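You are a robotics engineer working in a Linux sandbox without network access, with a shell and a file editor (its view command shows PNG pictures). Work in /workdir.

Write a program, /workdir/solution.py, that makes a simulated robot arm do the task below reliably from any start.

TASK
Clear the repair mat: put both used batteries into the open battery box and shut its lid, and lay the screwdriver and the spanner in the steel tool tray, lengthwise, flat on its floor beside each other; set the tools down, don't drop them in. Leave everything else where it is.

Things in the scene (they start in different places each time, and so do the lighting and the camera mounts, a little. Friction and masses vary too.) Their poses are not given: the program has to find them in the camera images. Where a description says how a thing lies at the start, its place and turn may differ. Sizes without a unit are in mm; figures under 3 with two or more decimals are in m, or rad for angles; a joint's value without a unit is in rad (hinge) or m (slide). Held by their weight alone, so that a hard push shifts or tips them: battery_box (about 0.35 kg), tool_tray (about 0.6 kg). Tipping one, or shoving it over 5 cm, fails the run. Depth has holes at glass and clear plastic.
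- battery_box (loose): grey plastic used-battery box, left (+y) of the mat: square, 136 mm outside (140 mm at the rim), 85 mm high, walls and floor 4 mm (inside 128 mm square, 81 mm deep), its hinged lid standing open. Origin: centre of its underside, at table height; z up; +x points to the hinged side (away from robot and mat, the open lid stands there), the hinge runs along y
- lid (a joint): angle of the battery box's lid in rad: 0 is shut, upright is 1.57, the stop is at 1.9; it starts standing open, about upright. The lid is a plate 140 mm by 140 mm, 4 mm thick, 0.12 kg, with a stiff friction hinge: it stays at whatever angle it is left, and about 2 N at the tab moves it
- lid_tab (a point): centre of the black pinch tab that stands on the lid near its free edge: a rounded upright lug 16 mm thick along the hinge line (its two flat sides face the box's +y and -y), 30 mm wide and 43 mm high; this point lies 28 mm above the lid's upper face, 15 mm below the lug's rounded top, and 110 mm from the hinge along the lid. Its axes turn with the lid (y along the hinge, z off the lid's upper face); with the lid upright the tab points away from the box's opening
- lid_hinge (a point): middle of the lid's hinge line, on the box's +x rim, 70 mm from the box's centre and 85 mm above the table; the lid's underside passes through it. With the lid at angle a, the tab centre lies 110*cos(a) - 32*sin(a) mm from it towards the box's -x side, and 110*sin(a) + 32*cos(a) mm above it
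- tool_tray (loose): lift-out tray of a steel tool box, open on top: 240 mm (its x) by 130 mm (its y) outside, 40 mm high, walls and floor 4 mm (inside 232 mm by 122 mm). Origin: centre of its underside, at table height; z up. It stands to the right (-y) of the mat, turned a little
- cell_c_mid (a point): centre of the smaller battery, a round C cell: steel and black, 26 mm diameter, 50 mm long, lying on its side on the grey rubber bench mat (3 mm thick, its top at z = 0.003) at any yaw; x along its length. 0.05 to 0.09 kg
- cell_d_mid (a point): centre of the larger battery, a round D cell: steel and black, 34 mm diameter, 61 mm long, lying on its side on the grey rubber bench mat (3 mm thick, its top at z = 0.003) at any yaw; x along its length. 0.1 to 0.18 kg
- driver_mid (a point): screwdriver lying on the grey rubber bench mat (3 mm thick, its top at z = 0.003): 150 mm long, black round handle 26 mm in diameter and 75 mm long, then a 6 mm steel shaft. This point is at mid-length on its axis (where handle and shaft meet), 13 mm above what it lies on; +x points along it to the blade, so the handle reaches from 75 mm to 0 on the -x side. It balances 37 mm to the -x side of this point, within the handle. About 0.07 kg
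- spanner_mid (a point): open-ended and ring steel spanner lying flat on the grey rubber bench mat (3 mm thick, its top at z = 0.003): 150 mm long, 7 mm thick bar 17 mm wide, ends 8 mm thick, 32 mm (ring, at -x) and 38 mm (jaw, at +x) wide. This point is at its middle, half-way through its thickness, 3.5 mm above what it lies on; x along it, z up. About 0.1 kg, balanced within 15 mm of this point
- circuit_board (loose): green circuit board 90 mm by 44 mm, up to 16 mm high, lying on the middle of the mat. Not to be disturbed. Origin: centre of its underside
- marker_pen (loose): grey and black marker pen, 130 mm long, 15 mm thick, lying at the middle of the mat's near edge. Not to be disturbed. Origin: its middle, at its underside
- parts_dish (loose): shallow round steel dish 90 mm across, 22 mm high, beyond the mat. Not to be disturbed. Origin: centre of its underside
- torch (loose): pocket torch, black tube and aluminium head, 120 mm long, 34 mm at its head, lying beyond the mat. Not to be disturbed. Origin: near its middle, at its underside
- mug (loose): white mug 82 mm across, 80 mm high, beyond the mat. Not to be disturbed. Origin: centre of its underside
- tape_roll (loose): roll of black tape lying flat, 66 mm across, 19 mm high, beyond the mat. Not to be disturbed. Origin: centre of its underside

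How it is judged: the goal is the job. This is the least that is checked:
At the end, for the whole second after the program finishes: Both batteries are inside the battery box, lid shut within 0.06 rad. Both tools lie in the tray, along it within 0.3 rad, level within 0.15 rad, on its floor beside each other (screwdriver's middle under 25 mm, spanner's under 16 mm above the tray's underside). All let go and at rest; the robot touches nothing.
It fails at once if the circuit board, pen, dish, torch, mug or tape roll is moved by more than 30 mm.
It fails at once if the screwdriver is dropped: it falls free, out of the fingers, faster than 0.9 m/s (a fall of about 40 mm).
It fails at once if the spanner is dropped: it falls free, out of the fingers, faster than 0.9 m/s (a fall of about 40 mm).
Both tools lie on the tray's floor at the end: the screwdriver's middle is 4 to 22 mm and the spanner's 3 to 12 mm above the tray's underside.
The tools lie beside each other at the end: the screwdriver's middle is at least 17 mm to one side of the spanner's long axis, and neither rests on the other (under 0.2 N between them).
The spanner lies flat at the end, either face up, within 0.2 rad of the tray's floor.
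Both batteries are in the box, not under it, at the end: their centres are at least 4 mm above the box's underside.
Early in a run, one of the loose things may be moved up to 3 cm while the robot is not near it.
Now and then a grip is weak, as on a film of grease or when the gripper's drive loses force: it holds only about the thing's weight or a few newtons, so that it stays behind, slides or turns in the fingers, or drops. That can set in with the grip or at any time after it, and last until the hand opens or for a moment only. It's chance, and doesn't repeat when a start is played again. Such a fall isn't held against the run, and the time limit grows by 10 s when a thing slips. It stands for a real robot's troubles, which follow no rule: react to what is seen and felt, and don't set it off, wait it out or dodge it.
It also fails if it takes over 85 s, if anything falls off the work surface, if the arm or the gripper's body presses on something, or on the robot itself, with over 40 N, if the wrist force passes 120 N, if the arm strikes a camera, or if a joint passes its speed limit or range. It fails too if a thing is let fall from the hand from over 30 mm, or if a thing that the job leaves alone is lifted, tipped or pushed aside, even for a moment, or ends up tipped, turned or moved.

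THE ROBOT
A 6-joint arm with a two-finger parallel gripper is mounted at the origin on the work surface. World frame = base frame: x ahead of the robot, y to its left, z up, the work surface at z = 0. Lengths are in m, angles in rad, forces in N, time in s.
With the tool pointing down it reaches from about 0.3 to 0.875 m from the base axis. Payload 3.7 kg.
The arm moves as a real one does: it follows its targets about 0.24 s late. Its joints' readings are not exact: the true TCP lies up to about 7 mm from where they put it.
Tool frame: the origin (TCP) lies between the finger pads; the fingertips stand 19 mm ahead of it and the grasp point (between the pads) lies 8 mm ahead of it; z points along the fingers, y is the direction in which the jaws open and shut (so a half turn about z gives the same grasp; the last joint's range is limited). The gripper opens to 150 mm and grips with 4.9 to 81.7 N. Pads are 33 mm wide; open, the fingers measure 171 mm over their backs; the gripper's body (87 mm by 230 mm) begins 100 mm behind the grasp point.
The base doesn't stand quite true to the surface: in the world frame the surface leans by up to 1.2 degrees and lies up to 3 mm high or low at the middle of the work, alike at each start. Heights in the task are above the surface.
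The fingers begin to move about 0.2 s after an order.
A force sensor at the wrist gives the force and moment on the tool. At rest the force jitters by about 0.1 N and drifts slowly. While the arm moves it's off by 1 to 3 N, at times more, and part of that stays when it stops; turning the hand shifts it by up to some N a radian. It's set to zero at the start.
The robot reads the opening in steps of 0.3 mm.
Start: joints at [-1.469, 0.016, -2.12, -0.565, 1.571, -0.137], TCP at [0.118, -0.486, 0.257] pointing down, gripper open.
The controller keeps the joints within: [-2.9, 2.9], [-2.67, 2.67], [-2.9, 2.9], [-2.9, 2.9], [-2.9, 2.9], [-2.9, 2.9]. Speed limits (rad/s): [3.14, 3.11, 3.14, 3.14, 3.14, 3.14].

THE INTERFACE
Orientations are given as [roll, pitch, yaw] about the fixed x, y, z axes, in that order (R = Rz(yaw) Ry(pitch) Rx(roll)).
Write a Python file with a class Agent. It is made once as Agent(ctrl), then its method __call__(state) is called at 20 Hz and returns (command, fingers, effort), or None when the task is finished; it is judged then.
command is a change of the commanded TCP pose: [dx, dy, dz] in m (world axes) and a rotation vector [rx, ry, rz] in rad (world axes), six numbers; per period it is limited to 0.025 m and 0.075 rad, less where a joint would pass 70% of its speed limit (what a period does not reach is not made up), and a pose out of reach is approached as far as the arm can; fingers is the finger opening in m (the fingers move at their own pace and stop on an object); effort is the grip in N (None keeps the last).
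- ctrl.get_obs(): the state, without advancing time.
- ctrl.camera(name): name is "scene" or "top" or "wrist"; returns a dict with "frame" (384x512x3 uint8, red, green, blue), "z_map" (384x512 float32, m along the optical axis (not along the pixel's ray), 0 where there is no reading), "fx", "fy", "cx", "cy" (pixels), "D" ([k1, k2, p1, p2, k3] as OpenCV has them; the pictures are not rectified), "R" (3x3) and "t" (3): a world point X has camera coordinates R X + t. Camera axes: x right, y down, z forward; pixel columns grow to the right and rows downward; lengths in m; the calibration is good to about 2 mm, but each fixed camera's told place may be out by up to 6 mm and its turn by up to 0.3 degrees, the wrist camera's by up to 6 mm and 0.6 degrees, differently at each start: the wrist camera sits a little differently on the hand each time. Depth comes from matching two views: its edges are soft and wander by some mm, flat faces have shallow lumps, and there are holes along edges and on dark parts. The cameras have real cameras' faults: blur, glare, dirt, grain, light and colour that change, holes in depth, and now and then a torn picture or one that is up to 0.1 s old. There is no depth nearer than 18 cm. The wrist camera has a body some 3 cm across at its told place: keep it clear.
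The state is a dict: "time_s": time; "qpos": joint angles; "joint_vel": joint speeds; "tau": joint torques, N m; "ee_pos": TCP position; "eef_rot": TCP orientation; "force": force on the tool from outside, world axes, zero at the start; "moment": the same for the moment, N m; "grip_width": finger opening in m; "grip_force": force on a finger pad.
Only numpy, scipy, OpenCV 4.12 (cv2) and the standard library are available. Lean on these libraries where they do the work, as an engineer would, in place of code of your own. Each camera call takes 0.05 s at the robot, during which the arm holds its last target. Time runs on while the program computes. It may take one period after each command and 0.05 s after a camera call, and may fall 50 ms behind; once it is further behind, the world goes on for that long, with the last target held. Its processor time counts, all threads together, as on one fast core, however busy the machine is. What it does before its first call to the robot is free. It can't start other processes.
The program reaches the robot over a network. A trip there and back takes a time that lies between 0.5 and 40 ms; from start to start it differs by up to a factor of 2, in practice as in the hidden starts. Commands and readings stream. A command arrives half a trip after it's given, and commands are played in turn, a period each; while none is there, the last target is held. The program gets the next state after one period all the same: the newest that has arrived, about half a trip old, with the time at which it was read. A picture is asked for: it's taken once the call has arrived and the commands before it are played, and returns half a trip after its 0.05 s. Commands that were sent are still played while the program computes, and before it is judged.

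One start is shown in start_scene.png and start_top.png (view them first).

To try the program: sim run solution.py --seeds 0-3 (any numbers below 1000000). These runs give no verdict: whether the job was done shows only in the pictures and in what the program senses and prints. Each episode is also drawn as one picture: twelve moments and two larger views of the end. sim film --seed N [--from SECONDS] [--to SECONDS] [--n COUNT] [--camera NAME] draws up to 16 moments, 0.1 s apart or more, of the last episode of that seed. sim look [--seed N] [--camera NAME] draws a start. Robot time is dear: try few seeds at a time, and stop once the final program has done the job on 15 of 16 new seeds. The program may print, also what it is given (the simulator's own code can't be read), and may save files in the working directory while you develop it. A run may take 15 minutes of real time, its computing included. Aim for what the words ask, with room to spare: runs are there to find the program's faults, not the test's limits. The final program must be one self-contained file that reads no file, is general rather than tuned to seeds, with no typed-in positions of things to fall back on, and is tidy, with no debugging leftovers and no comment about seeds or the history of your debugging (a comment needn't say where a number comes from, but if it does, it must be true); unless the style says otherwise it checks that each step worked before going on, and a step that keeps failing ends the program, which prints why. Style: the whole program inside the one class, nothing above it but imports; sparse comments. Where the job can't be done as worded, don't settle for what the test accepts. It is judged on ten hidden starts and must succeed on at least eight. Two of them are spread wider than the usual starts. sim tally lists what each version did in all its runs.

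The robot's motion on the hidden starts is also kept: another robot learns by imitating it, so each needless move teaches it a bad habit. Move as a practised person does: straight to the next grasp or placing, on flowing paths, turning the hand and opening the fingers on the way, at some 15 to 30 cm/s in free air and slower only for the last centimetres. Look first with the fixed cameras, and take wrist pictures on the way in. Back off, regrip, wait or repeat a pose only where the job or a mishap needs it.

View /workdir/start_scene.png

View /workdir/start_top.png

```bash
cd /workdir; ls -la; sim --help; sim run --help; sim look --help; sim film --help; nproc; python3 -V
```

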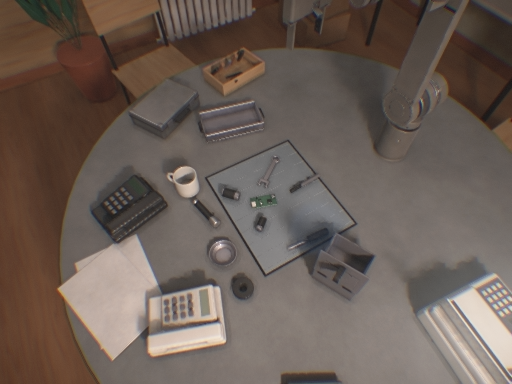

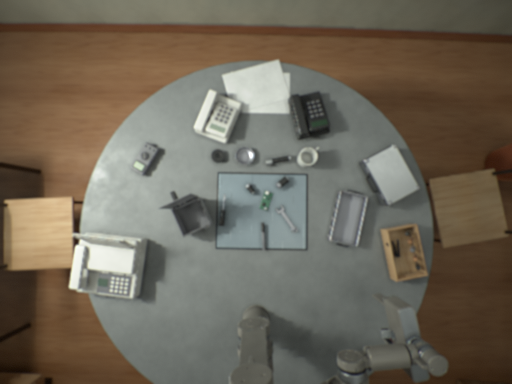

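```text
total 468
drwxr-xr-x  3 agent agent   4096 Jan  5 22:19 .
drwxr-xr-x 23 root  root    4096 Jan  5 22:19 ..
drwxr-xr-x  2 agent agent   4096 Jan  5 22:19 pics
-rw-r--r--  1 agent agent 252947 Jan  1  1970 start_scene.png
-rw-r--r--  1 agent agent 209941 Jan  1  1970 start_top.png
usage: sim [-h] {run,look,film,tally} ...

positional arguments:
  {run,look,film,tally}

options:
  -h, --help            show this help message and exit
usage: sim run [-h] [--seeds SEEDS] [--film] program

positional arguments:
  program

options:
  -h, --help     show this help message and exit
  --seeds SEEDS
  --film
usage: sim look [-h] [--seed SEED] [--camera CAMERA]

options:
  -h, --help       show this help message and exit
  --seed SEED
  --camera CAMERA
usage: sim film [-h] [--seed SEED] [--from START] [--to STOP] [--n N]
                [--camera CAMERA]

options:
  -h, --help       show this help message and exit
  --seed SEED
  --from START
  --to STOP
  --n N
  --camera CAMERA
4
Python 3.13.15
```

```bash
cd /workdir; mkdir -p data; cat > grab.py <<'E'
import numpy as np, pickle, time, os
class Agent:
    def __init__(s, ctrl):
        s.c=ctrl
    def __call__(s, st):
        d={'st':st}
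        for n in ['scene','top','wrist']:
            d[n]=[s.c.camera(n) for _ in range(3 if n!='wrist' else 1)]
        print(st)
        for n in ['scene','top','wrist']:
            print(n,{k:np.round(v,4).tolist() for k,v in d[n][0].items() if k not in('frame','z_map')})
        print(s.c.get_obs()['time_s'], [a for a in dir(s.c) if a[0]!='_'])
        pickle.dump(d,open('/workdir/data/g_%d.pkl'%(time.time()*1000),'wb'))
        return None
E
sim run grab.py --seeds 0-1; ls data pics; sim tally; python3 -c "import cv2,scipy,matplotlib"
```

```text
seed 0: ran (1.83 s)
  peaks (forces smoothed over 0.04 s; joint_speed as a share of its limit): {'wrist_N': 0.04, 'joint_speed': 0.0}
  printed:
    {'time_s': 0.0, 'qpos': array([-1.46881081,  0.01615347, -2.11963252, -0.56427125,  1.57079965,
           -0.13681608]), 'joint_vel': array([ 0.00190309, -0.00325553, -0.00447865, -0.00202243, -0.00329311,
           -0.00027701]), 'tau': array([ 2.41952067e-01, -2.12108891e+01,  1.81734976e+01, -4.80142712e+00,
           -8.99106132e-03,  2.12874478e-02]), 'ee_pos': array([ 0.11826791, -0.48564096,  0.25729137]), 'eef_rot': array([-3.14149137e+00,  7.11245853e-04, -1.33199470e+00]), 'force': array([0., 0., 0.]), 'moment': array([-2.87080981e-05, -4.03932112e-04,  2.44342735e-04]), 'grip_force': 0.0, 'grip_width': 0.149894}
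    scene {'fx': 345.6907, 'fy': 345.2533, 'cx': 259.2227, 'cy': 191.7293, 'D': [-0.0562, 0.0644, 0.0006, 0.0008, -0.0208], 'R': [[-0.8652, 0.5015, 0.0033], [0.4214, 0.7306, -0.5373], [-0.2718, -0.4634, -0.8434]], 't': [0.4943, -0.1891, 1.3898]}
    top {'fx': 267.8857, 'fy': 267.8857, 'cx': 258.9286, 'cy': 191.5, 'D': [-0.0212, 0.0, 0.0, 0.0, 0.0], 'R': [[-0.0073, -0.9998, 0.0189], [-0.9982, 0.0062, -0.0591], [0.059, -0.0193, -0.9981]], 't': [0.0031, 0.6051, 1.2412]}
    wrist {'fx': 369.136, 'fy': 369.12, 'cx': 256.492, 'cy': 195.996, 'D': [0.0055, -0.0467, -0.0002, -0.0003, 0.0321], 'R': [[-0.9715, -0.237, -0.0007], [-0.2306, 0.9443, 0.2349], [-0.0551, 0.2284, -0.972]], 't': [-0.0104, 0.4562, 0.5681]}
    0.525 ['MotionError', 'camera', 'get_obs']
seed 1: ran (1.9 s)
  peaks (forces smoothed over 0.04 s; joint_speed as a share of its limit): {'wrist_N': 0.04, 'joint_speed': 0.0}
  printed:
    {'time_s': 0.0, 'qpos': array([-1.46880321,  0.01616044, -2.11964312, -0.56427882,  1.5708018 ,
           -0.13679597]), 'joint_vel': array([-0.00060939, -0.00148441, -0.00394278, -0.00066152,  0.00369835,
            0.00289317]), 'tau': array([  0.25352611, -21.28087729,  18.19991354,  -4.79350088,
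             0.04998769,   0.04964069]), 'ee_pos': array([ 0.11827187, -0.48563726,  0.25728434]), 'eef_rot': array([-3.14148790e+00,  7.20865539e-04, -1.33200721e+00]), 'force': array([0., 0., 0.]), 'moment': array([0.0046818 , 0.00312102, 0.00176415]), 'grip_force': 0.0, 'grip_width': 0.149894}
    scene {'fx': 345.6907, 'fy': 345.2533, 'cx': 259.2227, 'cy': 191.7293, 'D': [-0.0562, 0.0644, 0.0006, 0.0008, -0.0208], 'R': [[-0.8487, 0.5289, -0.0006], [0.4479, 0.7182, -0.5325], [-0.2812, -0.4522, -0.8464]], 't': [0.4831, -0.2165, 1.3539]}
    top {'fx': 267.8857, 'fy': 267.8857, 'cx': 258.9286, 'cy': 191.5, 'D': [-0.0212, 0.0, 0.0, 0.0, 0.0], 'R': [[-0.0201, -0.9997, 0.0146], [-0.9974, 0.0191, -0.0692], [0.0689, -0.016, -0.9975]], 't': [0.0256, 0.6012, 1.2574]}
    wrist {'fx': 369.136, 'fy': 369.12, 'cx': 256.492, 'cy': 195.996, 'D': [0.0055, -0.0467, -0.0002, -0.0003, 0.0321], 'R': [[-0.9715, -0.237, -0.0007], [-0.2306, 0.9443, 0.2349], [-0.0551, 0.2284, -0.972]], 't': [-0.0104, 0.4562, 0.5681]}
    0.5833 ['MotionError', 'camera', 'get_obs']
2 run
data:
g_1799187631671.pkl
g_1799187631673.pkl

pics:
version 1, grab.py: 2 runs, on seeds 0-1; peak wrist force 0 N, highest fall 0 mm, largest shift of a thing to be left alone 0 mm
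The program as it stands hasn't run.
Traceback (most recent call last):
  File "<string>", line 1, in <module>
    import cv2,scipy,matplotlib
ModuleNotFoundError: No module named 'matplotlib'
```

```bash
cd /workdir; cat > v1.py <<'E'
import pickle,glob,numpy as np,cv2
def cloud(c):
    K=np.array([[c['fx'],0,c['cx']],[0,c['fy'],c['cy']],[0,0,1]])
    u,v=np.meshgrid(np.arange(512.),np.arange(384.))
    n=cv2.undistortPoints(np.stack([u,v],-1).reshape(-1,1,2),K,np.array(c['D'])).reshape(384,512,2)
    z=c['z_map']
    P=np.dstack([n*z[...,None],z])
    return (P-c['t'])@np.array(c['R'])
def hm(c,lo=-.01,hi=.05):
    W=cloud(c); h=cv2.applyColorMap((np.clip((W[...,2]-lo)/(hi-lo),0,1)*255).astype(np.uint8),cv2.COLORMAP_TURBO); h[c['z_map']==0]=255
    return h
if __name__=='__main__':
  for i,f in enumerate(sorted(glob.glob('data/g_*'))):
    d=pickle.load(open(f,'rb'))
    rows=[]
    for n,(x0,y0,w,h) in (('top',(140,130,250,150)),('scene',(130,80,333,250))):
        c=d[n][0]; print(-c['R'].T@c['t'])
        s=900/w
        rows.append(np.hstack([cv2.resize(a[y0:y0+h,x0:x0+w],(900,int(h*s)),interpolation=cv2.INTER_CUBIC if k==0 else cv2.INTER_NEAREST) for k,a in enumerate((c['frame'][...,::-1],hm(c)))]))
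    cv2.imwrite(f'pics/v{i}.png',np.vstack(rows))
    c=d['wrist'][0]; print(-c['R'].T@c['t'])
    cv2.imwrite(f'pics/w{i}.png',np.hstack([c['frame'][...,::-1],hm(c,-.1,.4)]))
E
python3 v1.py; ls pics
```

View /workdir/pics/v0.png

View /workdir/pics/v1.png

View /workdir/pics/w0.png

```text
[0.5308237  0.02331662 1.27453539]
[0.88513203 0.53434522 1.06898981]
[ 0.12633586 -0.56301807  0.44504429]
[0.5134233  0.03424122 1.29550244]
[0.88773343 0.51229147 1.0309658 ]
[ 0.12633724 -0.56301928  0.44505292]
v0.png
v1.png
w0.png
w1.png
```

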